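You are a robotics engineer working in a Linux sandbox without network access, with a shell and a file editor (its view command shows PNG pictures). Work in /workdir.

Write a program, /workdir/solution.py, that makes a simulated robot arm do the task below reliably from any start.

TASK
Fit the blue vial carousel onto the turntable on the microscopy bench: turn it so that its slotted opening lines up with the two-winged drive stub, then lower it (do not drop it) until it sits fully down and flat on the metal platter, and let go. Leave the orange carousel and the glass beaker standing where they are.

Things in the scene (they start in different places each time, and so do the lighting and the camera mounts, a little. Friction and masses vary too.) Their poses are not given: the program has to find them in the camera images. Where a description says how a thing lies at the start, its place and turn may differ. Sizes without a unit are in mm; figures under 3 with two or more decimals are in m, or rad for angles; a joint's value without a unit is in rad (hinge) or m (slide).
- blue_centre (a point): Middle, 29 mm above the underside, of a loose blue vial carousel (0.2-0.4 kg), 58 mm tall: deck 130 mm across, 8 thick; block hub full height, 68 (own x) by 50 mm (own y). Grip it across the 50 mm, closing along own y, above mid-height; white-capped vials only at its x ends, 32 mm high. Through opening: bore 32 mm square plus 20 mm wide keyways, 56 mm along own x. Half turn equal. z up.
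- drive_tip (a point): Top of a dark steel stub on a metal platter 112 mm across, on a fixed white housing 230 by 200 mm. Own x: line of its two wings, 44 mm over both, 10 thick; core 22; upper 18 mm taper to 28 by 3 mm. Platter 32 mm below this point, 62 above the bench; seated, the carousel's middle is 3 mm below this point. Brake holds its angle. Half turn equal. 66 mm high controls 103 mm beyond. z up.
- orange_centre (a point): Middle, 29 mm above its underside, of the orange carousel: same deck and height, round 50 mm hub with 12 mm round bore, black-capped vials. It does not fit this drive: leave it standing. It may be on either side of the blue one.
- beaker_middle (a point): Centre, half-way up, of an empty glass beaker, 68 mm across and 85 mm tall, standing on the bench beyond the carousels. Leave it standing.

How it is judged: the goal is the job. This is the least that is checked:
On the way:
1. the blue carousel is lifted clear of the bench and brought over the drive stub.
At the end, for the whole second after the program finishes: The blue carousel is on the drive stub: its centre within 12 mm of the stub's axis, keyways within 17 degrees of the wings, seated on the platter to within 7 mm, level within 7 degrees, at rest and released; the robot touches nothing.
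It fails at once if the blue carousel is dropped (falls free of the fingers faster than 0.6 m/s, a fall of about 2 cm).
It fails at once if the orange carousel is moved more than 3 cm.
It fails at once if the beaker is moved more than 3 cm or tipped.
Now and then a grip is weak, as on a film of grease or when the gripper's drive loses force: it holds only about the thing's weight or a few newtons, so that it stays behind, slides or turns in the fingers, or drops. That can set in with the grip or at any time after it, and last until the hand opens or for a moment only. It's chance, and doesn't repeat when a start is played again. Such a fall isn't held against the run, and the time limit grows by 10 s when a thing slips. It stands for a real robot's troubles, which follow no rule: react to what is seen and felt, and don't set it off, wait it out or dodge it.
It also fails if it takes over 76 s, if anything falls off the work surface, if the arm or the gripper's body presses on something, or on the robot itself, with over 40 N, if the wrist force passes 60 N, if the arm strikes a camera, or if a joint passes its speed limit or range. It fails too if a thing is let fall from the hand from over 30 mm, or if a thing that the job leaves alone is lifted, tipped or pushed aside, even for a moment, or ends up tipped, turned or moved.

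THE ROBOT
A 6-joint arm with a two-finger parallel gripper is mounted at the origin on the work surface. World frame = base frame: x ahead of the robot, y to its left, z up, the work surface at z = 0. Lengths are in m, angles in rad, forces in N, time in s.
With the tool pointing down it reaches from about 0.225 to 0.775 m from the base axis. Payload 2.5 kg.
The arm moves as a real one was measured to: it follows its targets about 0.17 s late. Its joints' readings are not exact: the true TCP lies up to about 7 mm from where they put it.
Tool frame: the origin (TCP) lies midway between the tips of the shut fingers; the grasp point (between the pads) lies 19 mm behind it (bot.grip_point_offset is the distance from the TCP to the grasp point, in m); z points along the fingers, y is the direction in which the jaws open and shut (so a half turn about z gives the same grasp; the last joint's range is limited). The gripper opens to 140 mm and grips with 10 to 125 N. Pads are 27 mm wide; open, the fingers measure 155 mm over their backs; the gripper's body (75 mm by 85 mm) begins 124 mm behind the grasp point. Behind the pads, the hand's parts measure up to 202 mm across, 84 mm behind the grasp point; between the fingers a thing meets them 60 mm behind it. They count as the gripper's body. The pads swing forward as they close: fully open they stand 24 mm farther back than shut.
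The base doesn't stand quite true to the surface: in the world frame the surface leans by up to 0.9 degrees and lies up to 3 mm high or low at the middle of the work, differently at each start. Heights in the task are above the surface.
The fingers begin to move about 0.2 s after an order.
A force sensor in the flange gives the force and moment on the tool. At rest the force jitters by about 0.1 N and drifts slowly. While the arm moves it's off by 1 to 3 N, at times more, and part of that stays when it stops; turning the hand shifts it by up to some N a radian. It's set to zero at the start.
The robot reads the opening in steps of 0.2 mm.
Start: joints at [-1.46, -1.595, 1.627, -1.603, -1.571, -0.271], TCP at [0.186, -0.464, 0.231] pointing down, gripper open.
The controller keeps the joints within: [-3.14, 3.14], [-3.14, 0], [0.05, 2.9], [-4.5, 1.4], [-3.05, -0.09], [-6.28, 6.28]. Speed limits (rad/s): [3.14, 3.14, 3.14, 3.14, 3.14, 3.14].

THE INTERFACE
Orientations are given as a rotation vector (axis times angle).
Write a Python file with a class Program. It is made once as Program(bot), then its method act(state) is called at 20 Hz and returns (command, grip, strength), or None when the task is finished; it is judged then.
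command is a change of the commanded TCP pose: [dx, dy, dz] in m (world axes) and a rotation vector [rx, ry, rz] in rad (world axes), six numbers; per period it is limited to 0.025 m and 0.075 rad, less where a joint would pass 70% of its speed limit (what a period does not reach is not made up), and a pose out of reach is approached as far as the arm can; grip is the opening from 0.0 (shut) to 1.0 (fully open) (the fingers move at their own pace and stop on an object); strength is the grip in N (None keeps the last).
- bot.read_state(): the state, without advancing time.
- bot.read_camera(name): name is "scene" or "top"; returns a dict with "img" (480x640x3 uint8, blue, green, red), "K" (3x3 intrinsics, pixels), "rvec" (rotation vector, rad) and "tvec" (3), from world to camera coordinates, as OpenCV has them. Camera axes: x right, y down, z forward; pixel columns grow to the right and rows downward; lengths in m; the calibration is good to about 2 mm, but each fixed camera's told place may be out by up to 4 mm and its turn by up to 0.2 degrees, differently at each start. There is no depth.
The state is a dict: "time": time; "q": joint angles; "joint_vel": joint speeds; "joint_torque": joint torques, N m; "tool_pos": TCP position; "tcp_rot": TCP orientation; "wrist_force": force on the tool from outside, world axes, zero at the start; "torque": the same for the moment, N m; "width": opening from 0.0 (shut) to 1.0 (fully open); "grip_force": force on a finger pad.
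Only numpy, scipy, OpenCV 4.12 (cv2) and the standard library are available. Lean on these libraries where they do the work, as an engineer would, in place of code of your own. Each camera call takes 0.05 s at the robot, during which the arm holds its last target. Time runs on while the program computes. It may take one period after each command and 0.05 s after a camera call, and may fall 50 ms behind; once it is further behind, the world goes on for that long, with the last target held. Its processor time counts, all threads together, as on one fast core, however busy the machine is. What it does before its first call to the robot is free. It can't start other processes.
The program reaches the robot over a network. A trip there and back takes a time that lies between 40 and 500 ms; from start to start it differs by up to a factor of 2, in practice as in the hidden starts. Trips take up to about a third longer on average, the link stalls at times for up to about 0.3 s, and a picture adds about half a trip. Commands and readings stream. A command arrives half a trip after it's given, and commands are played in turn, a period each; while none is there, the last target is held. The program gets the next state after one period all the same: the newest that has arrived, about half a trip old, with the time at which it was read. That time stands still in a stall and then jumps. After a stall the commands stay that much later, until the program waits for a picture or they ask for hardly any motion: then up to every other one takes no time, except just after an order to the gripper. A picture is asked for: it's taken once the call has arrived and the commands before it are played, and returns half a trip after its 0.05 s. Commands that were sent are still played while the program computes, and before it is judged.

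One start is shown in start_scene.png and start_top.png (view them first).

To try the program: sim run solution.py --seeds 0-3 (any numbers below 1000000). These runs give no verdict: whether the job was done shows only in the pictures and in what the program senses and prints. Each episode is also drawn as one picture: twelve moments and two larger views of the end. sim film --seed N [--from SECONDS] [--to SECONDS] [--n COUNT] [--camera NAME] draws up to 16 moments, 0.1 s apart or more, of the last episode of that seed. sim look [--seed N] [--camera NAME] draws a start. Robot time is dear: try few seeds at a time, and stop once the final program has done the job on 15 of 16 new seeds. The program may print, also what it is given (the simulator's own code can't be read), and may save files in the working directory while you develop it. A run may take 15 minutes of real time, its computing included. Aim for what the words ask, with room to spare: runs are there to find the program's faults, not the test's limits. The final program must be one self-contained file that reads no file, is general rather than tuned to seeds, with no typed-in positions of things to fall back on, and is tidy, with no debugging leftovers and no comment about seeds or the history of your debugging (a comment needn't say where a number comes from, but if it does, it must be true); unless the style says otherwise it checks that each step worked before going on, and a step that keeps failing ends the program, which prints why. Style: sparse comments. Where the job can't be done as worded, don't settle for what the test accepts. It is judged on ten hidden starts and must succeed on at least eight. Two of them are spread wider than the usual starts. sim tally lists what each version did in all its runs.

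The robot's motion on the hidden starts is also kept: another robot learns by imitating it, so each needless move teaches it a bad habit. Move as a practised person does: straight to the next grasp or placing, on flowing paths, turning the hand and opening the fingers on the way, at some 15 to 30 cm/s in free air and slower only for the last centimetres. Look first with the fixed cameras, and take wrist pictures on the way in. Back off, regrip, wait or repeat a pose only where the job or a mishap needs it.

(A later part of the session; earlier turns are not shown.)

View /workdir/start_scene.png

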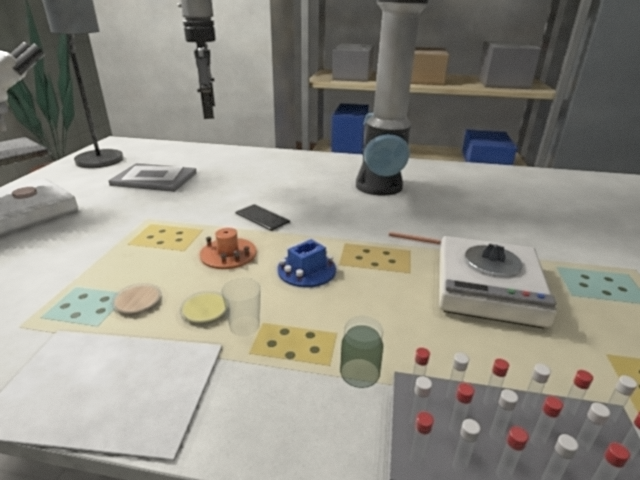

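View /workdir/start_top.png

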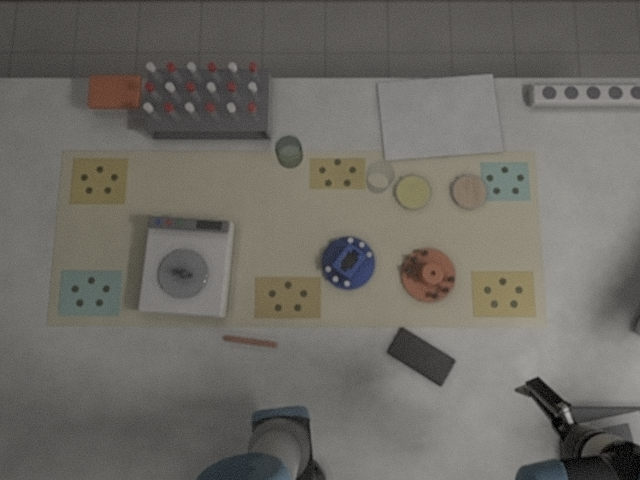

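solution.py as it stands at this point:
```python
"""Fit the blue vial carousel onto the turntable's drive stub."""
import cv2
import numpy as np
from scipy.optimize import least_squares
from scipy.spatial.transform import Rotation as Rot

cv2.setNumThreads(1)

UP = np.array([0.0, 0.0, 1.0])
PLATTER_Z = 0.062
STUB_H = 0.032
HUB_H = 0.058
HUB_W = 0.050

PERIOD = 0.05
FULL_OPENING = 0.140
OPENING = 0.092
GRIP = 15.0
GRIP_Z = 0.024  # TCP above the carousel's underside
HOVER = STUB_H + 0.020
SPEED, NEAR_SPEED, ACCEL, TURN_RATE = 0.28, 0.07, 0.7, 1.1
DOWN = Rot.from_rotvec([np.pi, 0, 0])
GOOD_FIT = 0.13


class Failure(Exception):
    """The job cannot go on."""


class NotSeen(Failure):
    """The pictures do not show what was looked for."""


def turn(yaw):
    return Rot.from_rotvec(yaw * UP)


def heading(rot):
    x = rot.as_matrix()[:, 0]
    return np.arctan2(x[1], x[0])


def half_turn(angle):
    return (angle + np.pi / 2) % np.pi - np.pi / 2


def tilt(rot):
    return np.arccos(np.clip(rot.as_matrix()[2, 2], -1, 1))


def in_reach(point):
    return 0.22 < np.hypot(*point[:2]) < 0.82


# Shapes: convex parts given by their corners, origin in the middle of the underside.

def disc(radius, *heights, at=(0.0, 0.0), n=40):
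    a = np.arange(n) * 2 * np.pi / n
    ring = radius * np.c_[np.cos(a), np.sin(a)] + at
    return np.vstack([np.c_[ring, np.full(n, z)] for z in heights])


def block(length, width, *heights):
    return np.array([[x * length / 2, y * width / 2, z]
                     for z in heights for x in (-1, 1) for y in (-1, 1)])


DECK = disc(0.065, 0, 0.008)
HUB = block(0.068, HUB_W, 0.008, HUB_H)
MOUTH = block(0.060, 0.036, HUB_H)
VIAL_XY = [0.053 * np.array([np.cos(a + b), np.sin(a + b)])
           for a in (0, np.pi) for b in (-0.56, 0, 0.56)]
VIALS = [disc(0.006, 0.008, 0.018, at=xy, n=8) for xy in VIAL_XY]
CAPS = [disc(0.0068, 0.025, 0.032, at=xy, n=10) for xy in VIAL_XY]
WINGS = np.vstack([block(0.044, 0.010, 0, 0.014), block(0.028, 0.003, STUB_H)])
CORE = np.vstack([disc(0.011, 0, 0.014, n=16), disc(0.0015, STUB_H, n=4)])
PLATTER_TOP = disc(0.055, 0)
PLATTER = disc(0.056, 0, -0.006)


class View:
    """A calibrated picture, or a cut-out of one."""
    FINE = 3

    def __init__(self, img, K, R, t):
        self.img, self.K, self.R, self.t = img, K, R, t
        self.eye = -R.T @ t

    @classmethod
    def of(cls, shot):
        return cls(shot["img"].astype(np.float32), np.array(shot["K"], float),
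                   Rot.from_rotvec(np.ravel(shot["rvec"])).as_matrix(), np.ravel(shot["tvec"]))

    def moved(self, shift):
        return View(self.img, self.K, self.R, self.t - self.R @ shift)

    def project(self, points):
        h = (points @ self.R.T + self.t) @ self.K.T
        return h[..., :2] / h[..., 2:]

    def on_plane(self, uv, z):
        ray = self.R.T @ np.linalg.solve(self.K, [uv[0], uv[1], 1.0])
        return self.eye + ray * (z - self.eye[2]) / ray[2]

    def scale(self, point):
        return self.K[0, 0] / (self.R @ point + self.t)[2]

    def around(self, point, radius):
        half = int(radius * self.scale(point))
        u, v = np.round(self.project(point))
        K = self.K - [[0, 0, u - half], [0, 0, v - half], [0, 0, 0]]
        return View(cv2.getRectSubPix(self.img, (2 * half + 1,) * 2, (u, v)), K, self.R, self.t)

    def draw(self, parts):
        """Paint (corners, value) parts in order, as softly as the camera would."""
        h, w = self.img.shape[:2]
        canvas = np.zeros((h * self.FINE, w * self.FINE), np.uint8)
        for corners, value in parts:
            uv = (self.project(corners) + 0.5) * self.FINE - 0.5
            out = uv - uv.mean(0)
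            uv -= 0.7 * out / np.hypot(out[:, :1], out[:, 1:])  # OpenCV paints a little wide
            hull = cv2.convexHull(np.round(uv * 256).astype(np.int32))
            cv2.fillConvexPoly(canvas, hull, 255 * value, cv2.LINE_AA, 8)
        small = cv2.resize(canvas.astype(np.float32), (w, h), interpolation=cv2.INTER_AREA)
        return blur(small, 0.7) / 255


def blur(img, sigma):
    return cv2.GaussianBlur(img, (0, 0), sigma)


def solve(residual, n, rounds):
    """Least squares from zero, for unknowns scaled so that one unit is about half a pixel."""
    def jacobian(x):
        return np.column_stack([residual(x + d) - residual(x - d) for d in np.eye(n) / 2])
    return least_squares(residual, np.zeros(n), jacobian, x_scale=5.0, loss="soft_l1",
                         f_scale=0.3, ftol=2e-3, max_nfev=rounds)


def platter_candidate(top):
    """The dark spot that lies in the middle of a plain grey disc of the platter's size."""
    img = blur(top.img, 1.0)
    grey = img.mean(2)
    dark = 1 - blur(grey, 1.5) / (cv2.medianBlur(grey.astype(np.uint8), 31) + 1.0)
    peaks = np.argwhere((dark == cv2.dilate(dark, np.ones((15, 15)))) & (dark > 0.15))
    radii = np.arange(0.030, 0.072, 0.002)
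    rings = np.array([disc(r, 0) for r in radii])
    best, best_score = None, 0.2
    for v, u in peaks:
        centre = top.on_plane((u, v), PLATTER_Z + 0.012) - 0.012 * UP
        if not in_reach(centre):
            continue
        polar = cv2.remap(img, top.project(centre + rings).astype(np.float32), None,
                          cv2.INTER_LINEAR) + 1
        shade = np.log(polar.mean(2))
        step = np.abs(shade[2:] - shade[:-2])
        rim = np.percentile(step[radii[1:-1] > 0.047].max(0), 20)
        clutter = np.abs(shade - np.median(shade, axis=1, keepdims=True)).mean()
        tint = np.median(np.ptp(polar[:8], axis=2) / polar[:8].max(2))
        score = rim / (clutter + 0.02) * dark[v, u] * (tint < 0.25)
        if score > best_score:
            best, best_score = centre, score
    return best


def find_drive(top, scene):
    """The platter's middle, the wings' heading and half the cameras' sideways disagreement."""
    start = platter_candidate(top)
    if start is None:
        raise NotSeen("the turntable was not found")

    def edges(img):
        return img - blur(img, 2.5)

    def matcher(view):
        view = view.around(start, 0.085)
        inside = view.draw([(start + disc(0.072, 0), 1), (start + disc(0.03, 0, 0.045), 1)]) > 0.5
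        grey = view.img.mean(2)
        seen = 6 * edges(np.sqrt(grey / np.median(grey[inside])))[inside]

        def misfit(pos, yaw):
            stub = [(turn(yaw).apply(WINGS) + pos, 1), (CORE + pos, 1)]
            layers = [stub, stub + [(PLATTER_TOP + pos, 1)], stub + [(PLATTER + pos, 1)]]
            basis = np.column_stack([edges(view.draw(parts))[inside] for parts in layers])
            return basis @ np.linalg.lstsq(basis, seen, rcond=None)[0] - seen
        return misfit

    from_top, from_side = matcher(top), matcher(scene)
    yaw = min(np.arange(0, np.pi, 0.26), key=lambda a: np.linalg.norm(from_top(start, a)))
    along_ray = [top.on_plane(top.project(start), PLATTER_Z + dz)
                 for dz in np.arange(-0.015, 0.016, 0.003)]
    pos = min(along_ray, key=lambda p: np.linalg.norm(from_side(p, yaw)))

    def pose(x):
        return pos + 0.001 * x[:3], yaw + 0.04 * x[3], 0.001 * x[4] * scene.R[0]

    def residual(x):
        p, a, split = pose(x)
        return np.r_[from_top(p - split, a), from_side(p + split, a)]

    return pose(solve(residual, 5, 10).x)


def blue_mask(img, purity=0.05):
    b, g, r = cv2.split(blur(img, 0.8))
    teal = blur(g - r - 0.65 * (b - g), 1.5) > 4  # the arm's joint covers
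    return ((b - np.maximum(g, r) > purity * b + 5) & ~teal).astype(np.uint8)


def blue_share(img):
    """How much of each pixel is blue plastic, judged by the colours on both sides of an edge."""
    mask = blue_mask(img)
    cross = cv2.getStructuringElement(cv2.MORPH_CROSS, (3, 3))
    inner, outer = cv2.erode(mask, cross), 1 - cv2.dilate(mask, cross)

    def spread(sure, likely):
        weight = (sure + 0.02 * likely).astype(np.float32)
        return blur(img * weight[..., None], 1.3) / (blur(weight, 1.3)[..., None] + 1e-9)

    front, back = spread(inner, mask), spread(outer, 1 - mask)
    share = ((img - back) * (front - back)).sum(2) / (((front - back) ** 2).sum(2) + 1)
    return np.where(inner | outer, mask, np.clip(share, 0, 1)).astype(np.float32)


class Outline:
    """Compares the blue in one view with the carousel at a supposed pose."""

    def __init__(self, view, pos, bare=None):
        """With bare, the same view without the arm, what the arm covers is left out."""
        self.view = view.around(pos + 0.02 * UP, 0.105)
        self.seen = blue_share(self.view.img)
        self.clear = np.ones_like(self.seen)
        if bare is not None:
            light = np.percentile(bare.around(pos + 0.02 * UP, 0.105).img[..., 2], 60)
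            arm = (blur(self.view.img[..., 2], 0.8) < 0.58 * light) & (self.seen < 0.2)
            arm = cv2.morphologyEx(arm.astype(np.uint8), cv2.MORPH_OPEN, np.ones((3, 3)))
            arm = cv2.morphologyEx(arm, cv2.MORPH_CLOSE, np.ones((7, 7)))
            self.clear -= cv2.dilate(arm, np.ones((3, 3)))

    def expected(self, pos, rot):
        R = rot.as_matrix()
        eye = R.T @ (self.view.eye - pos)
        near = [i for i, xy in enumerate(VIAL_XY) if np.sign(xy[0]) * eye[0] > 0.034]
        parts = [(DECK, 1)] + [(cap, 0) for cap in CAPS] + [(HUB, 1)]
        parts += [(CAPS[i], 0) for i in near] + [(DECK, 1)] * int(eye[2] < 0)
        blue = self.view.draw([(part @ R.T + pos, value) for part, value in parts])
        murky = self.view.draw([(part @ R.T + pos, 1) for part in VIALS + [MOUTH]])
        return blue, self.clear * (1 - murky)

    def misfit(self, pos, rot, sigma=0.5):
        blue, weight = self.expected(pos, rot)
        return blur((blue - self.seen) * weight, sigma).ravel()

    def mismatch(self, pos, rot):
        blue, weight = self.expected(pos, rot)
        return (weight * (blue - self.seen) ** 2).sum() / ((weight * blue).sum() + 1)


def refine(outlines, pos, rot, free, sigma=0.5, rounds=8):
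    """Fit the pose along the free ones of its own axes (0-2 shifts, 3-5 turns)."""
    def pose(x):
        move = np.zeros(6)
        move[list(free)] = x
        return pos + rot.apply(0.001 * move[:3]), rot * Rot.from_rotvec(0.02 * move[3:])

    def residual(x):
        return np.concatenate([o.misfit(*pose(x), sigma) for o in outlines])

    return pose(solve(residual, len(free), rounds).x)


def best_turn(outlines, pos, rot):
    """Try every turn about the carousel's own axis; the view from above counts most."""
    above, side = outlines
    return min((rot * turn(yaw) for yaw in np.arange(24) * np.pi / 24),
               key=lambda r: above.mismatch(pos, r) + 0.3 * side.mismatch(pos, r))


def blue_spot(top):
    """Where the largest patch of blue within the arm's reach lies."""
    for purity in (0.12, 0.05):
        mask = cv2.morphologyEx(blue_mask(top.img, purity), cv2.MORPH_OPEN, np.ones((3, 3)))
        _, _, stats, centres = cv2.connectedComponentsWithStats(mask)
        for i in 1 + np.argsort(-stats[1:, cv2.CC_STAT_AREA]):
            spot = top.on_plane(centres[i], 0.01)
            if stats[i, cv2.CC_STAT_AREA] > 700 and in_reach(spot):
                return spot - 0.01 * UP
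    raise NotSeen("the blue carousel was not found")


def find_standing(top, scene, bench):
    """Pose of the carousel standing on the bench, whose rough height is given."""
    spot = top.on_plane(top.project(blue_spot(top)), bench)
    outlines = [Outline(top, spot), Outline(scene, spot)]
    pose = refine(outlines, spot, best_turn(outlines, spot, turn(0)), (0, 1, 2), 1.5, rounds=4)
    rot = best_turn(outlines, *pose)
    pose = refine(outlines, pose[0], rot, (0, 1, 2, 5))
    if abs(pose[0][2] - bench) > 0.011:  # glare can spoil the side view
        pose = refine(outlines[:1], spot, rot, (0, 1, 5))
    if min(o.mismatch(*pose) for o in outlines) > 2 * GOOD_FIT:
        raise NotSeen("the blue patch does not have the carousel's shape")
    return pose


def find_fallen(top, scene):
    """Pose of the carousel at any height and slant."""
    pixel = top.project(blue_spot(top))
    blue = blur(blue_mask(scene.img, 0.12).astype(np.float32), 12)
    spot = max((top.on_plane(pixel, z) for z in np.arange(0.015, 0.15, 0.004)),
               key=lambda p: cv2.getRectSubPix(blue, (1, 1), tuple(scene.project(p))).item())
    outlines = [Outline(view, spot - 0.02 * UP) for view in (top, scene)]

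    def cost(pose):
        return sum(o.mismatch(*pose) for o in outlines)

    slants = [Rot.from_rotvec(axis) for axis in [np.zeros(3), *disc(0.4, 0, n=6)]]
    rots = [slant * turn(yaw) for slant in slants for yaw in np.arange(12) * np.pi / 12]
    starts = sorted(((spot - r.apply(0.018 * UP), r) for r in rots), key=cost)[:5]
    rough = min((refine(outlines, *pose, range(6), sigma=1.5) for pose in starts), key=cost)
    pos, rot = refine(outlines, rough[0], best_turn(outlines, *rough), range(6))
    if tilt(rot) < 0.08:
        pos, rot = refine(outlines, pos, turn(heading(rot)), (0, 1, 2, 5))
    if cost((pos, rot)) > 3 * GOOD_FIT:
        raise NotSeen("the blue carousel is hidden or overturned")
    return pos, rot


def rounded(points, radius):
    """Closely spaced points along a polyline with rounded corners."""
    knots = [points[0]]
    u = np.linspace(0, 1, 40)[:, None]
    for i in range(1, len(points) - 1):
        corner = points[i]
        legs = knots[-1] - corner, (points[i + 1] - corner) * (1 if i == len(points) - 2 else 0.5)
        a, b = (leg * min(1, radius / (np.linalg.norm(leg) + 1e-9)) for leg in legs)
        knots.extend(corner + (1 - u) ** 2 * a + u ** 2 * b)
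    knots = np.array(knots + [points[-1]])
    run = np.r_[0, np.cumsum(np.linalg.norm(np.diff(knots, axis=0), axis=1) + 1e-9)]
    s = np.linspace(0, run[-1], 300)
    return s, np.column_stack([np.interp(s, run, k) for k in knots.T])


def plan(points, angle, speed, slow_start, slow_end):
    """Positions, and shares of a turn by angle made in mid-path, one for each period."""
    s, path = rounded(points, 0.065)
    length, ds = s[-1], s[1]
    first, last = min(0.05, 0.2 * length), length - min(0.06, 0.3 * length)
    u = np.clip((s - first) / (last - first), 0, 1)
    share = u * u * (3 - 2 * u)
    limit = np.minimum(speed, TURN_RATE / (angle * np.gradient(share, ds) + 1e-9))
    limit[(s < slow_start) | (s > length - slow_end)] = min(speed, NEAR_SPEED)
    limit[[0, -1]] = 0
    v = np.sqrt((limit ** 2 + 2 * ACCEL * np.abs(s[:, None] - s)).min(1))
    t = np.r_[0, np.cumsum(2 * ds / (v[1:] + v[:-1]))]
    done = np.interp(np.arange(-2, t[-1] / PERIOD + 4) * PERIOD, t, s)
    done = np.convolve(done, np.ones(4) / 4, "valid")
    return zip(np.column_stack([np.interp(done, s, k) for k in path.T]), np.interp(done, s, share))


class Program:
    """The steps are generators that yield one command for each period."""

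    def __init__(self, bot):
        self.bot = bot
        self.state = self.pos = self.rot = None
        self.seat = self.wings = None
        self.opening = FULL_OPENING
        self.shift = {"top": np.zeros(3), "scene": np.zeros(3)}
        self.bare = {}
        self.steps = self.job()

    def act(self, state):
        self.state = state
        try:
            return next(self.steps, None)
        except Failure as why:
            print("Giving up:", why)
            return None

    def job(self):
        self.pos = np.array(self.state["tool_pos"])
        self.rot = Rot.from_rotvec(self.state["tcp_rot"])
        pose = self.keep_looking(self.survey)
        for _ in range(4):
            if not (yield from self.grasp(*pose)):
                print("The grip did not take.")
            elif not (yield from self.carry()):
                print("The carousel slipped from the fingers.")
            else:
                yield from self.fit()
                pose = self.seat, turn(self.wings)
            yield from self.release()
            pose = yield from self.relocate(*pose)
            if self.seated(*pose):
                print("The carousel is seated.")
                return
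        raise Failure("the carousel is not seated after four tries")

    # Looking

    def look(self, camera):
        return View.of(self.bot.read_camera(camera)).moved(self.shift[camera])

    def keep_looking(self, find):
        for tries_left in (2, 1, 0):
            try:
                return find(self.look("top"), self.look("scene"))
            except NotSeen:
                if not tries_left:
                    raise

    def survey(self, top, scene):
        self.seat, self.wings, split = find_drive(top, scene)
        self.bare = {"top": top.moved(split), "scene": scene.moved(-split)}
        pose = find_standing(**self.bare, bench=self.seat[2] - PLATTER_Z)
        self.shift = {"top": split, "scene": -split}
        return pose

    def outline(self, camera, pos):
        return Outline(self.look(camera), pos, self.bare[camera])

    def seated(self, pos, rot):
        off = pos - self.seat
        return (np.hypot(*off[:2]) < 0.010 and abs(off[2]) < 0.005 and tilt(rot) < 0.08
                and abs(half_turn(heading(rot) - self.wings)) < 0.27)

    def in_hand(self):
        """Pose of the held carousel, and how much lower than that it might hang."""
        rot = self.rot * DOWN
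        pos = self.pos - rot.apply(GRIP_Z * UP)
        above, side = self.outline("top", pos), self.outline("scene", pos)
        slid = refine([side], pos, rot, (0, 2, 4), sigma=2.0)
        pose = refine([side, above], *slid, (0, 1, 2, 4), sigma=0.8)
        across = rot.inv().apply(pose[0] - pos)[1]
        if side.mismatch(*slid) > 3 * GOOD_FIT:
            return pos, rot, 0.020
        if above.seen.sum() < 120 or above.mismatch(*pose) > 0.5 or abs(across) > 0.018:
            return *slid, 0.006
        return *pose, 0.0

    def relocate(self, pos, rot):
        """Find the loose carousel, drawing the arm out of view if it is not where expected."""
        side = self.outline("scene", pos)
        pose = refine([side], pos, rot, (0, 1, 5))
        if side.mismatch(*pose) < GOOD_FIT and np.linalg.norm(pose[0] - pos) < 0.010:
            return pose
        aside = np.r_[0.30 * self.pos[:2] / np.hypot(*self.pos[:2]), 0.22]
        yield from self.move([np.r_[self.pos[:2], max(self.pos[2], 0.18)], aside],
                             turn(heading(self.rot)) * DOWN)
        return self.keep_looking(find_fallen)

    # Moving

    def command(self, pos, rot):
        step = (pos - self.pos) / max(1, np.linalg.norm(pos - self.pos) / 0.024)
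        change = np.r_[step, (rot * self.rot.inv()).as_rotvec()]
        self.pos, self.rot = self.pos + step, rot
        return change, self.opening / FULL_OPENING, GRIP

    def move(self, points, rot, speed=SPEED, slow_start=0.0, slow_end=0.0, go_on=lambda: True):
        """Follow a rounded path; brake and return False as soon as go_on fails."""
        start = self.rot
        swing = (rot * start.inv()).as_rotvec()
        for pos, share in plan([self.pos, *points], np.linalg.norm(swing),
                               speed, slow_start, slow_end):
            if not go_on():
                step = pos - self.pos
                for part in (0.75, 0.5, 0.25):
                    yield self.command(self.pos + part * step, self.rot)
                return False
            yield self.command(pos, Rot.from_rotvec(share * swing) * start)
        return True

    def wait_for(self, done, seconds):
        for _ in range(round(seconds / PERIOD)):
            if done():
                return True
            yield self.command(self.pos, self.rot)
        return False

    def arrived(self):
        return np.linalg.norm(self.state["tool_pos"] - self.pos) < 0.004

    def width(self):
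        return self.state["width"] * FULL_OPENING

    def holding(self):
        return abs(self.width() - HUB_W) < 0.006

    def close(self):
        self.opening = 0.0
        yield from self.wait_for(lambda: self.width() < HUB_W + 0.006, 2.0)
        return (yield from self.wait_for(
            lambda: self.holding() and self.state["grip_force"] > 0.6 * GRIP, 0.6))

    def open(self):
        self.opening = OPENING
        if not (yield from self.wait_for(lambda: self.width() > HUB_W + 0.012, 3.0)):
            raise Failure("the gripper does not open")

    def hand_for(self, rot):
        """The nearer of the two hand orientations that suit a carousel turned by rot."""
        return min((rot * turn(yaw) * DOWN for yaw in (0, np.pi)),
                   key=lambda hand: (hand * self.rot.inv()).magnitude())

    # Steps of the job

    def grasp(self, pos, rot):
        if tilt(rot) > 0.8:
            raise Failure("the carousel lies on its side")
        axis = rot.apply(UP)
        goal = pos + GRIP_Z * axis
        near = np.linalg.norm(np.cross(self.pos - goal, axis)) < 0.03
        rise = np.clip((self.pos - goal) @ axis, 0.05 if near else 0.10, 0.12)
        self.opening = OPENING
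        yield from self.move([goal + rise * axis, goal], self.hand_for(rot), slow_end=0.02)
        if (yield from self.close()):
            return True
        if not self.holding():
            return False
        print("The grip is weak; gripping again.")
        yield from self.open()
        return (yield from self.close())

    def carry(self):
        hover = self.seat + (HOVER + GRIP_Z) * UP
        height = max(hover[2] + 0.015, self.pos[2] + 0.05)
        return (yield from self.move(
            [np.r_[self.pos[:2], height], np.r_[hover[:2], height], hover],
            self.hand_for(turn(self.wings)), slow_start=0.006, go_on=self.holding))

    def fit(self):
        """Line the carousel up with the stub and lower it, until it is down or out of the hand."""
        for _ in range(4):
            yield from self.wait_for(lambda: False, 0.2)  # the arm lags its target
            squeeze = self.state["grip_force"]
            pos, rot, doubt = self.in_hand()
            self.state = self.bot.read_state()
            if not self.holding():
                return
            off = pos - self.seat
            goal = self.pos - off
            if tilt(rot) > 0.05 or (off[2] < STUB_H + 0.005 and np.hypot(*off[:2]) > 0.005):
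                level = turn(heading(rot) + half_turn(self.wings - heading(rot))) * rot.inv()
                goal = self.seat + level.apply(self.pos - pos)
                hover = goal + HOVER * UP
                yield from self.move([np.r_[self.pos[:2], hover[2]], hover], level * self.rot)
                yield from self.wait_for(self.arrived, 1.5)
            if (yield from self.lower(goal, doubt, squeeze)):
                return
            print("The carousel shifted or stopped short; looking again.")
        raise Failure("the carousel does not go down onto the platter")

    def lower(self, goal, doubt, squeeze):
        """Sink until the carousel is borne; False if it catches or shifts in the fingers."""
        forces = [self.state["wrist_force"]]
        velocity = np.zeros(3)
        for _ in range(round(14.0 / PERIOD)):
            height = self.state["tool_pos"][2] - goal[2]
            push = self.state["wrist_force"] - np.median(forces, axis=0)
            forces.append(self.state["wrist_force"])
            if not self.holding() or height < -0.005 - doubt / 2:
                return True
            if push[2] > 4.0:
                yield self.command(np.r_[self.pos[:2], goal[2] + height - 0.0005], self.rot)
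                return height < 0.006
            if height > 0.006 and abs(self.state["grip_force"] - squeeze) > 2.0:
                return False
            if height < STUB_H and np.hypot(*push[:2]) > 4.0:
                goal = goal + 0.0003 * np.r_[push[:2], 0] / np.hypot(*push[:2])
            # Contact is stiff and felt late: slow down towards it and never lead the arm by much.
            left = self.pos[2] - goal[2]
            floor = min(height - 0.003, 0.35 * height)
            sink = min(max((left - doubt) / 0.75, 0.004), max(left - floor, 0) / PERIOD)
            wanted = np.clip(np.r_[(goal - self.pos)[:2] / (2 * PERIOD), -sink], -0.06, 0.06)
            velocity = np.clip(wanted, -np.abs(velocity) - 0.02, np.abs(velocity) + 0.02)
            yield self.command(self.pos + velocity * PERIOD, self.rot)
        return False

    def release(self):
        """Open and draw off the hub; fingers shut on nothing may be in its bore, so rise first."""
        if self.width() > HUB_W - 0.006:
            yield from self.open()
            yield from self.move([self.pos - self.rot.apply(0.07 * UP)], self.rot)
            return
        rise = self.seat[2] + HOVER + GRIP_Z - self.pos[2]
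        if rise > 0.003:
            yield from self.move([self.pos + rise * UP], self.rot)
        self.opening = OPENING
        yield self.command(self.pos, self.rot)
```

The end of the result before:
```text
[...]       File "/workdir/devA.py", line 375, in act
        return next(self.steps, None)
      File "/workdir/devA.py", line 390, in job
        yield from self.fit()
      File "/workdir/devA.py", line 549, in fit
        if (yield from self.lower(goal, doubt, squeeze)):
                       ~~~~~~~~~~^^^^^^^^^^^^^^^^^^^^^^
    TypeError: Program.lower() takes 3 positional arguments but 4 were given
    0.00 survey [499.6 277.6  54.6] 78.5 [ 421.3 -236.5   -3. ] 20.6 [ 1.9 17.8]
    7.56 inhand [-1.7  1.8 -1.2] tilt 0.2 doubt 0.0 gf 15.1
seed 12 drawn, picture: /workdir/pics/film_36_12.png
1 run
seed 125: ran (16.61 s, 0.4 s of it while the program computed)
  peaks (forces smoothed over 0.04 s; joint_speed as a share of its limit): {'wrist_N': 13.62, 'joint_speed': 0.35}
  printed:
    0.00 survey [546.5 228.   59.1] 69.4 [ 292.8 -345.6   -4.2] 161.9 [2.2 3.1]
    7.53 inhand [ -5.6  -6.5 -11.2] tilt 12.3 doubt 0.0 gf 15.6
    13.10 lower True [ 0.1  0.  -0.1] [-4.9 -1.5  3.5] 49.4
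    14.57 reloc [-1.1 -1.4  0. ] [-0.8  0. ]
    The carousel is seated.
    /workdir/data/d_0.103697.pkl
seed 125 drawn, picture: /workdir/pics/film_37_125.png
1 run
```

```bash
cd /workdir; cat > injA.py <<'E'

_Q=Program
class Program(_Q):
    n=m=0
    def lower(s,g,*a):
        s.n+=1
        return (yield from super().lower(g-UP*.009*(s.n==1),*a))
    def grasp(s,p,r):
        s.m+=1
        return (yield from super().grasp(p+UP*.045*(s.m==1),r))
E
python3 - <<'E'
s=open('solution.py').read()
s=s.replace('''                print("The carousel is seated.")
''','''                off = 1000 * np.hypot(*(pose[0] - self.seat)[:2])
                print(f"The carousel is seated, {off:.1f} mm from the stub's axis.")
''')
open('solution.py','w').write(s)
E
cat solution.py dev_tail.py injA.py > devA.py; sim run devA.py --seeds 12; sed -n '355,$p' solution.py
```

```text
seed 12: ran (19.72 s, 0.16 s of it while the program computed)
  peaks (forces smoothed over 0.04 s; joint_speed as a share of its limit): {'wrist_N': 41.96, 'joint_speed': 0.24}
  printed:
    0.00 survey [499.6 277.6  54.6] 78.5 [ 421.3 -236.5   -3. ] 20.6 [ 1.9 17.8]
    The grip did not take.
    5.96 reloc [-1.9  0.3  0. ] [-0.6  0. ]
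    11.45 inhand [-1.4  3.5 -1.1] tilt 0.2 doubt 0.0 gf 15.0
    14.46 lower False [ 0.5  0.2 10.2] [-2.8 -0.2 17.9] 49.9
    The carousel shifted or stopped short; looking again.
    14.65 inhand [ 0.3  3.1 -1. ] tilt 0.7 doubt 0.0 gf 19.7
    16.34 lower True [ 0.9 -0.1  0.7] [ 3.5 -0.8  5.3] 49.8
    17.75 reloc [-1.6  0.7  0. ] [-2.  0.]
    The carousel is seated, 1.7 mm from the stub's axis.
    /workdir/data/d_0.085292.pkl
seed 12 drawn, picture: /workdir/pics/film_38_12.png
1 run
    done = np.interp(np.arange(-2, t[-1] / PERIOD + 4) * PERIOD, t, s)
    done = np.convolve(done, np.ones(4) / 4, "valid")
    return zip(np.column_stack([np.interp(done, s, k) for k in path.T]), np.interp(done, s, share))


class Program:
    """The steps are generators that yield one command for each period."""

    def __init__(self, bot):
        self.bot = bot
        self.state = self.pos = self.rot = None
        self.seat = self.wings = None
        self.opening = FULL_OPENING
        self.shift = {"top": np.zeros(3), "scene": np.zeros(3)}
        self.bare = {}
        self.steps = self.job()

    def act(self, state):
        self.state = state
        try:
            return next(self.steps, None)
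        except Failure as why:
            print("Giving up:", why)
            return None

    def job(self):
        self.pos = np.array(self.state["tool_pos"])
        self.rot = Rot.from_rotvec(self.state["tcp_rot"])
        pose = self.keep_looking(self.survey)
        for _ in range(4):
            if not (yield from self.grasp(*pose)):
                print("The grip did not take.")
            elif not (yield from self.carry()):
                print("The carousel slipped from the fingers.")
            else:
                yield from self.fit()
                pose = self.seat, turn(self.wings)
            yield from self.release()
            pose = yield from self.relocate(*pose)
            if self.seated(*pose):
                off = 1000 * np.hypot(*(pose[0] - self.seat)[:2])
                print(f"The carousel is seated, {off:.1f} mm from the stub's axis.")
                return
        raise Failure("the carousel is not seated after four tries")

    # Looking

    def look(self, camera):
        return View.of(self.bot.read_camera(camera)).moved(self.shift[camera])

    def keep_looking(self, find):
        for tries_left in (2, 1, 0):
            try:
                return find(self.look("top"), self.look("scene"))
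            except NotSeen:
                if not tries_left:
                    raise

    def survey(self, top, scene):
        self.seat, self.wings, split = find_drive(top, scene)
        self.bare = {"top": top.moved(split), "scene": scene.moved(-split)}
        pose = find_standing(**self.bare, bench=self.seat[2] - PLATTER_Z)
        self.shift = {"top": split, "scene": -split}
        return pose

    def outline(self, camera, pos):
        return Outline(self.look(camera), pos, self.bare[camera])

    def seated(self, pos, rot):
        off = pos - self.seat
        return (np.hypot(*off[:2]) < 0.010 and abs(off[2]) < 0.005 and tilt(rot) < 0.08
                and abs(half_turn(heading(rot) - self.wings)) < 0.27)

    def in_hand(self):
        """Pose of the held carousel, and how much lower than that it might hang."""
        rot = self.rot * DOWN
        pos = self.pos - rot.apply(GRIP_Z * UP)
        above, side = self.outline("top", pos), self.outline("scene", pos)
        slid = refine([side], pos, rot, (0, 2, 4), sigma=2.0)
        pose = refine([side, above], *slid, (0, 1, 2, 4), sigma=0.8)
        across = rot.inv().apply(pose[0] - pos)[1]
        if side.mismatch(*slid) > 3 * GOOD_FIT:
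            return pos, rot, 0.020
        if above.seen.sum() < 120 or above.mismatch(*pose) > 0.5 or abs(across) > 0.018:
            return *slid, 0.006
        return *pose, 0.0

    def relocate(self, pos, rot):
        """Find the loose carousel, drawing the arm out of view if it is not where expected."""
        side = self.outline("scene", pos)
        pose = refine([side], pos, rot, (0, 1, 5))
        if side.mismatch(*pose) < GOOD_FIT and np.linalg.norm(pose[0] - pos) < 0.010:
            return pose
        aside = np.r_[0.30 * self.pos[:2] / np.hypot(*self.pos[:2]), 0.22]
        yield from self.move([np.r_[self.pos[:2], max(self.pos[2], 0.18)], aside],
                             turn(heading(self.rot)) * DOWN)
        return self.keep_looking(find_fallen)

    # Moving

    def command(self, pos, rot):
        step = (pos - self.pos) / max(1, np.linalg.norm(pos - self.pos) / 0.024)
        change = np.r_[step, (rot * self.rot.inv()).as_rotvec()]
        self.pos, self.rot = self.pos + step, rot
        return change, self.opening / FULL_OPENING, GRIP

    def move(self, points, rot, speed=SPEED, slow_start=0.0, slow_end=0.0, go_on=lambda: True):
        """Follow a rounded path; brake and return False as soon as go_on fails."""
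        start = self.rot
        swing = (rot * start.inv()).as_rotvec()
        for pos, share in plan([self.pos, *points], np.linalg.norm(swing),
                               speed, slow_start, slow_end):
            if not go_on():
                step = pos - self.pos
                for part in (0.75, 0.5, 0.25):
                    yield self.command(self.pos + part * step, self.rot)
                return False
            yield self.command(pos, Rot.from_rotvec(share * swing) * start)
        return True

    def wait_for(self, done, seconds):
        for _ in range(round(seconds / PERIOD)):
            if done():
                return True
            yield self.command(self.pos, self.rot)
        return False

    def arrived(self):
        return np.linalg.norm(self.state["tool_pos"] - self.pos) < 0.004

    def width(self):
        return self.state["width"] * FULL_OPENING

    def holding(self):
        return abs(self.width() - HUB_W) < 0.006

    def close(self):
        self.opening = 0.0
        yield from self.wait_for(lambda: self.width() < HUB_W + 0.006, 2.0)
        return (yield from self.wait_for(
            lambda: self.holding() and self.state["grip_force"] > 0.6 * GRIP, 0.6))

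    def open(self):
        self.opening = OPENING
        if not (yield from self.wait_for(lambda: self.width() > HUB_W + 0.012, 3.0)):
            raise Failure("the gripper does not open")

    def hand_for(self, rot):
        """The nearer of the two hand orientations that suit a carousel turned by rot."""
        return min((rot * turn(yaw) * DOWN for yaw in (0, np.pi)),
                   key=lambda hand: (hand * self.rot.inv()).magnitude())

    # Steps of the job

    def grasp(self, pos, rot):
        if tilt(rot) > 0.8:
            raise Failure("the carousel lies on its side")
        axis = rot.apply(UP)
        goal = pos + GRIP_Z * axis
        near = np.linalg.norm(np.cross(self.pos - goal, axis)) < 0.03
        rise = np.clip((self.pos - goal) @ axis, 0.05 if near else 0.10, 0.12)
        self.opening = OPENING
        yield from self.move([goal + rise * axis, goal], self.hand_for(rot), slow_end=0.02)
        if (yield from self.close()):
            return True
        if not self.holding():
            return False
        print("The grip is weak; gripping again.")
        yield from self.open()
        return (yield from self.close())

    def carry(self):
        hover = self.seat + (HOVER + GRIP_Z) * UP
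        height = max(hover[2] + 0.015, self.pos[2] + 0.05)
        return (yield from self.move(
            [np.r_[self.pos[:2], height], np.r_[hover[:2], height], hover],
            self.hand_for(turn(self.wings)), slow_start=0.006, go_on=self.holding))

    def fit(self):
        """Line the carousel up with the stub and lower it, until it is down or out of the hand."""
        for _ in range(4):
            yield from self.wait_for(lambda: False, 0.2)  # the arm lags its target
            squeeze = self.state["grip_force"]
            pos, rot, doubt = self.in_hand()
            self.state = self.bot.read_state()
            if not self.holding():
                return
            off = pos - self.seat
            goal = self.pos - off
            if tilt(rot) > 0.05 or (off[2] < STUB_H + 0.005 and np.hypot(*off[:2]) > 0.005):
                level = turn(heading(rot) + half_turn(self.wings - heading(rot))) * rot.inv()
                goal = self.seat + level.apply(self.pos - pos)
                hover = goal + HOVER * UP
                yield from self.move([np.r_[self.pos[:2], hover[2]], hover], level * self.rot)
                yield from self.wait_for(self.arrived, 1.5)
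            if (yield from self.lower(goal, doubt, squeeze)):
                return
            print("The carousel shifted or stopped short; looking again.")
        raise Failure("the carousel does not go down onto the platter")

    def lower(self, goal, doubt, squeeze):
        """Sink until the carousel is borne; False if it catches or shifts in the fingers."""
        forces = [self.state["wrist_force"]]
        velocity = np.zeros(3)
        for _ in range(round(14.0 / PERIOD)):
            height = self.state["tool_pos"][2] - goal[2]
            push = self.state["wrist_force"] - np.median(forces, axis=0)
            forces.append(self.state["wrist_force"])
            if not self.holding() or height < -0.005 - doubt / 2:
                return True
            if push[2] > 4.0:
                yield self.command(np.r_[self.pos[:2], goal[2] + height - 0.0005], self.rot)
                return height < 0.006
            if height > 0.006 and abs(self.state["grip_force"] - squeeze) > 2.0:
                return False
            if height < STUB_H and np.hypot(*push[:2]) > 4.0:
                goal = goal + 0.0003 * np.r_[push[:2], 0] / np.hypot(*push[:2])
            # Contact is stiff and felt late: slow down towards it and never lead the arm by much.
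            left = self.pos[2] - goal[2]
            floor = min(height - 0.003, 0.35 * height)
            sink = min(max((left - doubt) / 0.75, 0.004), max(left - floor, 0) / PERIOD)
            wanted = np.clip(np.r_[(goal - self.pos)[:2] / (2 * PERIOD), -sink], -0.06, 0.06)
            velocity = np.clip(wanted, -np.abs(velocity) - 0.02, np.abs(velocity) + 0.02)
            yield self.command(self.pos + velocity * PERIOD, self.rot)
        return False

    def release(self):
        """Open and draw off the hub; fingers shut on nothing may be in its bore, so rise first."""
        if self.width() > HUB_W - 0.006:
            yield from self.open()
            yield from self.move([self.pos - self.rot.apply(0.07 * UP)], self.rot)
            return
        rise = self.seat[2] + HOVER + GRIP_Z - self.pos[2]
        if rise > 0.003:
            yield from self.move([self.pos + rise * UP], self.rot)
        self.opening = OPENING
        yield self.command(self.pos, self.rot)
```

```bash
cd /workdir; python3 - <<'E'
s=open('solution.py').read()
def rep(a,b):
    global s
    assert a in s,a
    s=s.replace(a,b)
rep("return abs(self.width() - HUB_W) < 0.006","""return self.width() > HUB_W - 0.006

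    def gripped(self):
        return abs(self.width() - HUB_W) < 0.006 and self.state["grip_force"] > 0.6 * GRIP""")
rep("""self.wait_for(
            lambda: self.holding() and self.state["grip_force"] > 0.6 * GRIP, 0.6))""","self.wait_for(self.gripped, 0.6))")
rep("        if self.width() > HUB_W - 0.006:","        if self.holding():")
rep("return pos, rot, 0.020","return pos, rot, 0.028")
open('solution.py','w').write(s)
E
sim run solution.py --seeds 1000-1001 | tee /tmp/o; grep -q Traceback /tmp/o || sim run solution.py --seeds 1002-1007
```

```text
seed 1000: ran (25.42 s, 0.97 s of it while the program computed)
  peaks (forces smoothed over 0.04 s; joint_speed as a share of its limit): {'wrist_N': 16.05, 'joint_speed': 0.23}
  printed:
    The carousel slipped from the fingers.
    The carousel is seated, 1.0 mm from the stub's axis.
seed 1001: ran (19.81 s, 0.22 s of it while the program computed)
  peaks (forces smoothed over 0.04 s; joint_speed as a share of its limit): {'wrist_N': 17.4, 'joint_speed': 0.46}
  printed:
    The carousel slipped from the fingers.
    The carousel is seated, 0.8 mm from the stub's axis.
seed 1000 drawn, picture: /workdir/pics/film_40_1000.png
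seed 1001 drawn, picture: /workdir/pics/film_40_1001.png
2 run
seed 1002: ran (16.34 s, 0.3 s of it while the program computed)
  peaks (forces smoothed over 0.04 s; joint_speed as a share of its limit): {'wrist_N': 10.48, 'joint_speed': 0.47}
  printed:
    The carousel is seated, 1.0 mm from the stub's axis.
seed 1003: ran (15.93 s, 0.19 s of it while the program computed)
  peaks (forces smoothed over 0.04 s; joint_speed as a share of its limit): {'wrist_N': 19.64, 'joint_speed': 0.52}
  printed:
    The carousel is seated, 0.3 mm from the stub's axis.
seed 1004: ran (15.46 s, 0.29 s of it while the program computed)
  peaks (forces smoothed over 0.04 s; joint_speed as a share of its limit): {'wrist_N': 10.18, 'joint_speed': 0.46}
  printed:
    The carousel is seated, 2.2 mm from the stub's axis.
seed 1005: ran (15.33 s, 0.29 s of it while the program computed)
  peaks (forces smoothed over 0.04 s; joint_speed as a share of its limit): {'wrist_N': 14.95, 'joint_speed': 0.52}
  printed:
    The carousel is seated, 0.3 mm from the stub's axis.
seed 1006: ran (16.0 s, 0.28 s of it while the program computed)
  peaks (forces smoothed over 0.04 s; joint_speed as a share of its limit): {'wrist_N': 13.2, 'joint_speed': 0.26}
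  printed:
    The carousel is seated, 1.8 mm from the stub's axis.
seed 1007: ran (16.22 s, 0.37 s of it while the program computed)
  peaks (forces smoothed over 0.04 s; joint_speed as a share of its limit): {'wrist_N': 13.89, 'joint_speed': 0.44}
  printed:
    The carousel is seated, 1.0 mm from the stub's axis.
seed 1002 drawn, picture: /workdir/pics/film_46_1002.png
seed 1003 drawn, picture: /workdir/pics/film_46_1003.png
seed 1004 drawn, picture: /workdir/pics/film_46_1004.png
seed 1005 drawn, picture: /workdir/pics/film_46_1005.png
seed 1006 drawn, picture: /workdir/pics/film_46_1006.png
seed 1007 drawn, picture: /workdir/pics/film_46_1007.png
6 run
```

View /workdir/pics/film_40_1000.png

View /workdir/pics/film_40_1001.png

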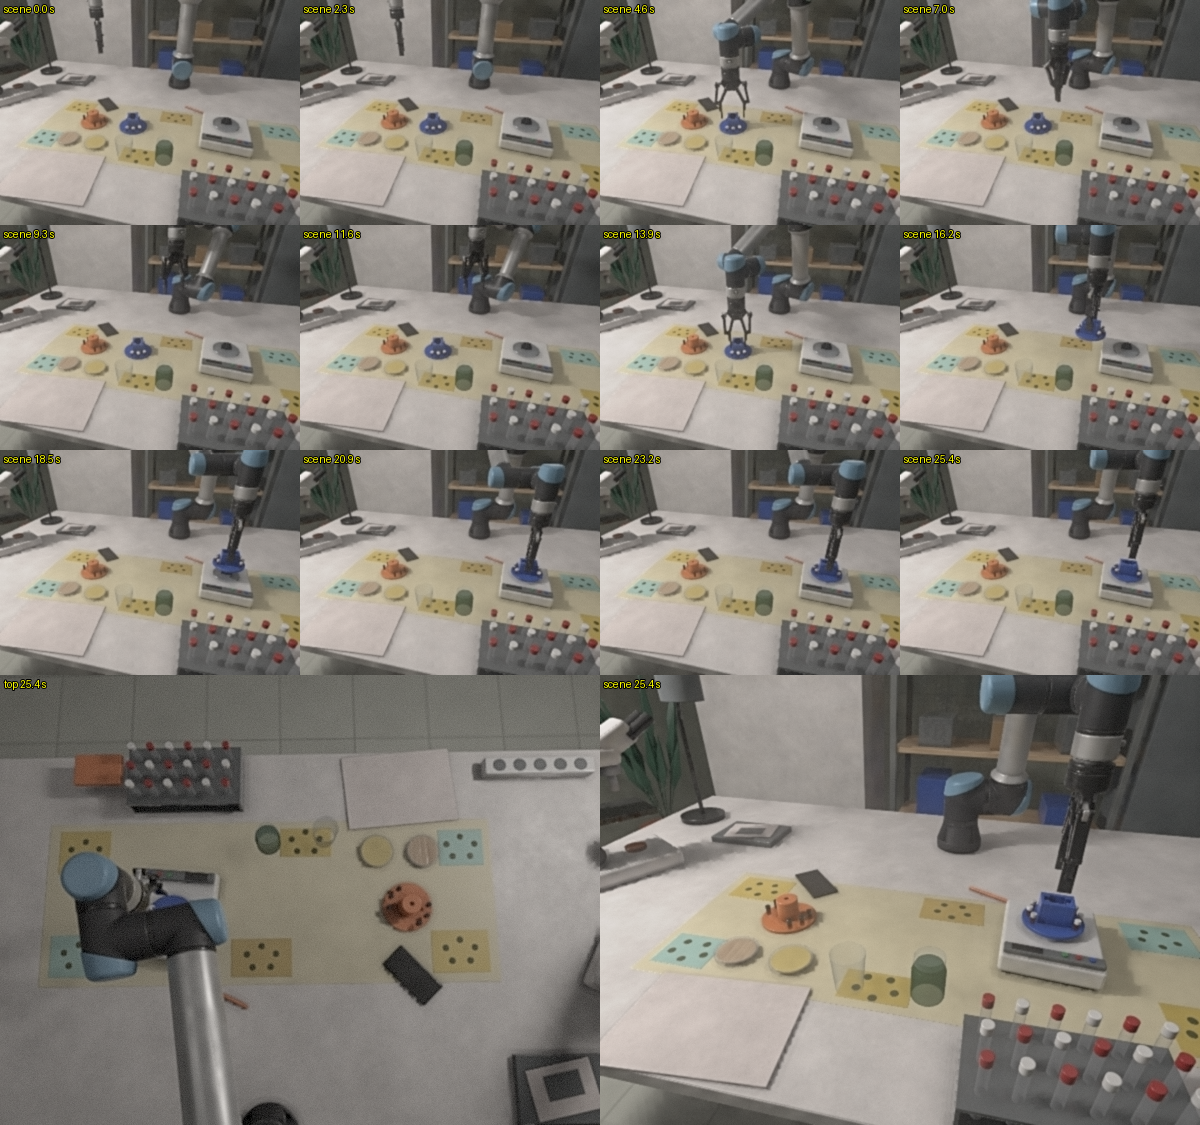

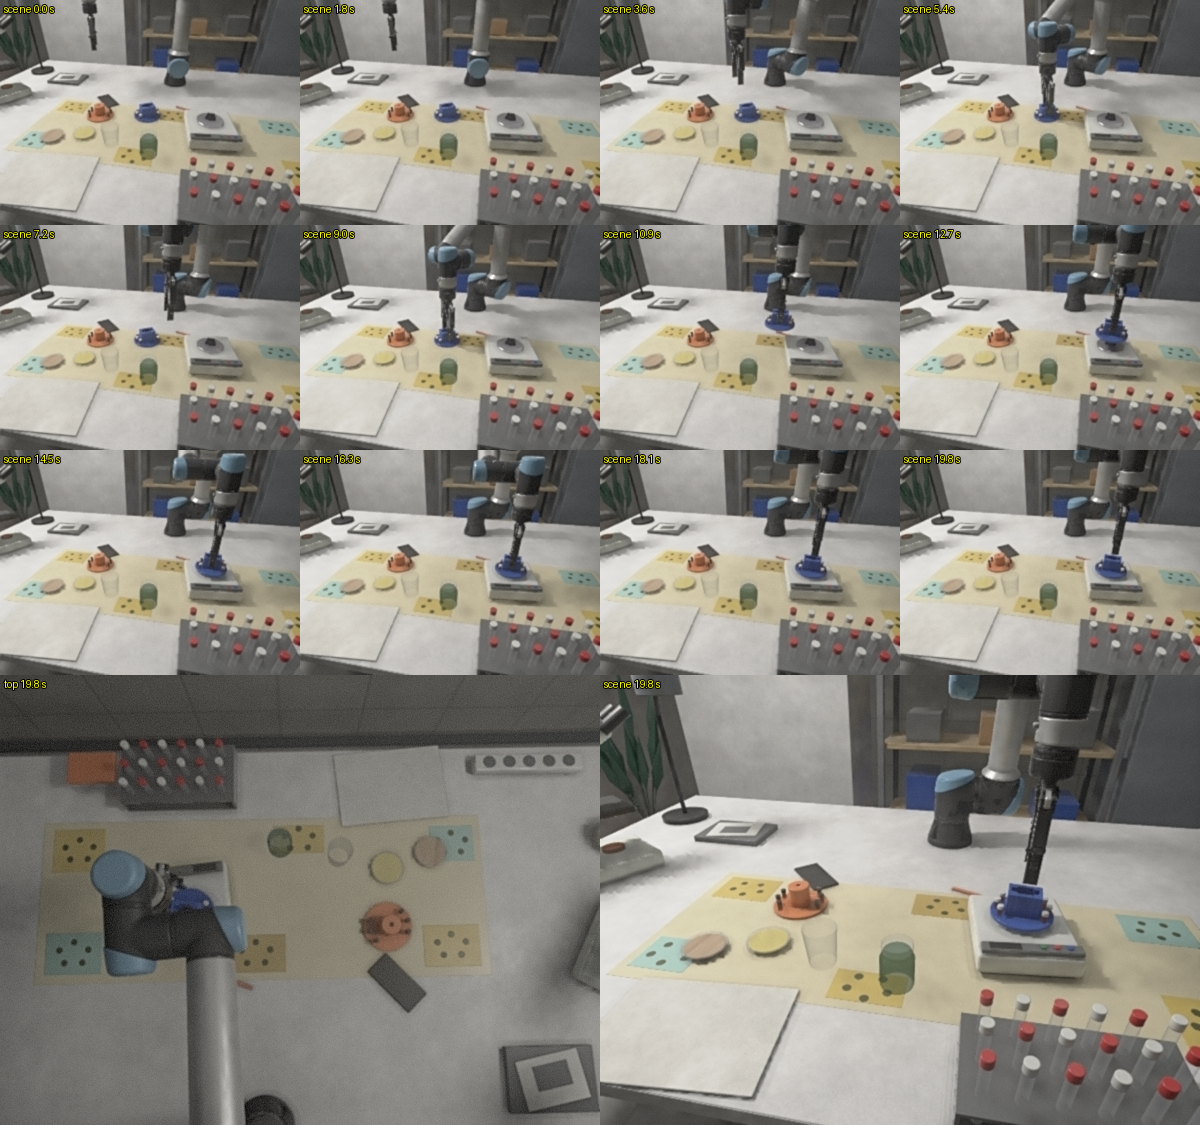

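```bash
cd /workdir; sim run solution.py --seeds 1008-1015 | grep -v drawn; python3 - <<'E'
import cv2,glob,numpy as np
ims=[cv2.imread(glob.glob('pics/film_*_%d.png'%s)[0])[800:1050,680:1160] for s in range(1000,1016)]
cv2.imwrite('pics/o.png',np.vstack([np.hstack(ims[i:i+4]) for i in range(0,16,4)]))
E
sim run solution.py --seeds 1000-1001 | grep -v drawn; sim tally
```

View /workdir/pics/o.png

```text
seed 1008: ran (14.8 s, 0.24 s of it while the program computed)
  peaks (forces smoothed over 0.04 s; joint_speed as a share of its limit): {'wrist_N': 10.47, 'joint_speed': 0.5}
  printed:
    The carousel is seated, 0.6 mm from the stub's axis.
seed 1009: ran (16.24 s, 0.19 s of it while the program computed)
  peaks (forces smoothed over 0.04 s; joint_speed as a share of its limit): {'wrist_N': 15.81, 'joint_speed': 0.44}
  printed:
    The carousel is seated, 1.9 mm from the stub's axis.
seed 1010: ran (15.88 s, 0.46 s of it while the program computed)
  peaks (forces smoothed over 0.04 s; joint_speed as a share of its limit): {'wrist_N': 20.68, 'joint_speed': 0.27}
  printed:
    The carousel is seated, 0.6 mm from the stub's axis.
seed 1011: ran (15.0 s, 0.18 s of it while the program computed)
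  peaks (forces smoothed over 0.04 s; joint_speed as a share of its limit): {'wrist_N': 16.03, 'joint_speed': 0.45}
  printed:
    The carousel is seated, 1.3 mm from the stub's axis.
seed 1012: ran (19.77 s, 0.22 s of it while the program computed)
  peaks (forces smoothed over 0.04 s; joint_speed as a share of its limit): {'wrist_N': 8.12, 'joint_speed': 0.43}
  printed:
    The carousel slipped from the fingers.
    The carousel is seated, 1.7 mm from the stub's axis.
seed 1013: ran (24.47 s, 0.39 s of it while the program computed)
  peaks (forces smoothed over 0.04 s; joint_speed as a share of its limit): {'wrist_N': 12.56, 'joint_speed': 0.47}
  printed:
    The carousel slipped from the fingers.
    The carousel slipped from the fingers.
    The carousel is seated, 3.8 mm from the stub's axis.
seed 1014: ran (14.54 s, 0.22 s of it while the program computed)
  peaks (forces smoothed over 0.04 s; joint_speed as a share of its limit): {'wrist_N': 17.52, 'joint_speed': 0.41}
  printed:
    The carousel is seated, 1.1 mm from the stub's axis.
seed 1015: ran (16.81 s, 0.24 s of it while the program computed)
  peaks (forces smoothed over 0.04 s; joint_speed as a share of its limit): {'wrist_N': 13.23, 'joint_speed': 0.28}
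  printed:
    The carousel is seated, 0.5 mm from the stub's axis.
8 run
seed 1000: ran (17.09 s, 0.29 s of it while the program computed)
  peaks (forces smoothed over 0.04 s; joint_speed as a share of its limit): {'wrist_N': 20.77, 'joint_speed': 0.21}
  printed:
    The carousel is seated, 1.1 mm from the stub's axis.
seed 1001: ran (15.49 s, 0.19 s of it while the program computed)
  peaks (forces smoothed over 0.04 s; joint_speed as a share of its limit): {'wrist_N': 19.59, 'joint_speed': 0.45}
  printed:
    The carousel is seated, 0.9 mm from the stub's axis.
2 run
versions 1-2: 10 runs
version 3, e1.py: 4 runs, on seeds 0-3; peak wrist force 60 N, highest fall 0 mm, largest shift of a thing to be left alone 0 mm
version 4, dev.py: 4 runs, on seeds 0-3; peak wrist force 41 N, highest fall 0 mm, largest shift of a thing to be left alone 0 mm
version 5, dev.py: 8 runs, on seeds 4-11; peak wrist force 8 N, highest fall 0 mm, largest shift of a thing to be left alone 0 mm
version 6, dev.py: 4 runs, on seeds 8-11; peak wrist force 24 N, highest fall 0 mm, largest shift of a thing to be left alone 0 mm
version 7, devA.py: 1 runs, on seeds 12; peak wrist force 62 N, highest fall 0 mm, largest shift of a thing to be left alone 0 mm
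version 8, devB.py: 1 runs, on seeds 13; peak wrist force 13 N, highest fall 0 mm, largest shift of a thing to be left alone 0 mm
version 9, devC.py: 1 runs, on seeds 14; peak wrist force 58 N, highest fall 9 mm, largest shift of a thing to be left alone 21 mm
version 10, dev.py: 2 runs, on seeds 100,122; peak wrist force 19 N, highest fall 0 mm, largest shift of a thing to be left alone 0 mm
version 11, devA.py: 1 runs, on seeds 12; peak wrist force 6 N, highest fall 0 mm, largest shift of a thing to be left alone 0 mm
version 12, devD.py: 1 runs, on seeds 125; peak wrist force 14 N, highest fall 0 mm, largest shift of a thing to be left alone 0 mm
version 13, devA.py: 1 runs, on seeds 12; peak wrist force 42 N, highest fall 0 mm, largest shift of a thing to be left alone 0 mm
version 14, solution.py as it stands: 18 runs, on seeds 1000-1015; peak wrist force 21 N, highest fall 0 mm, largest shift of a thing to be left alone 0 mm
```

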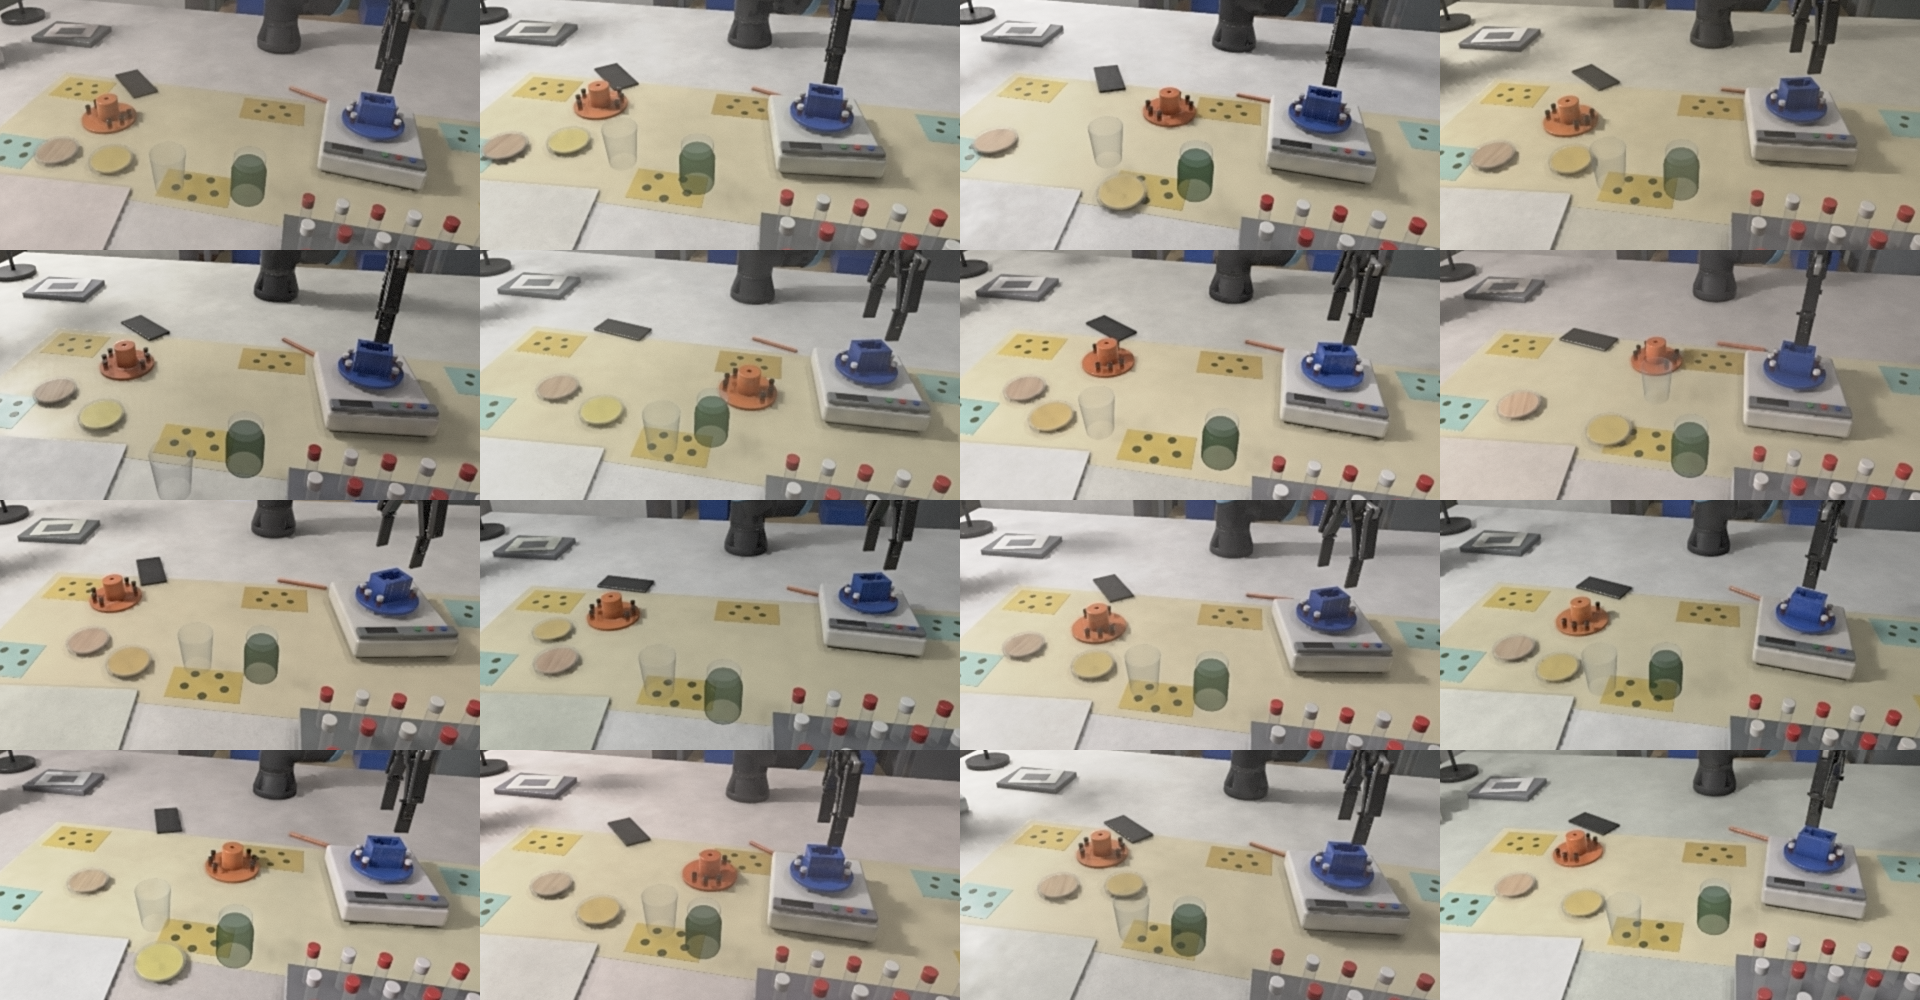

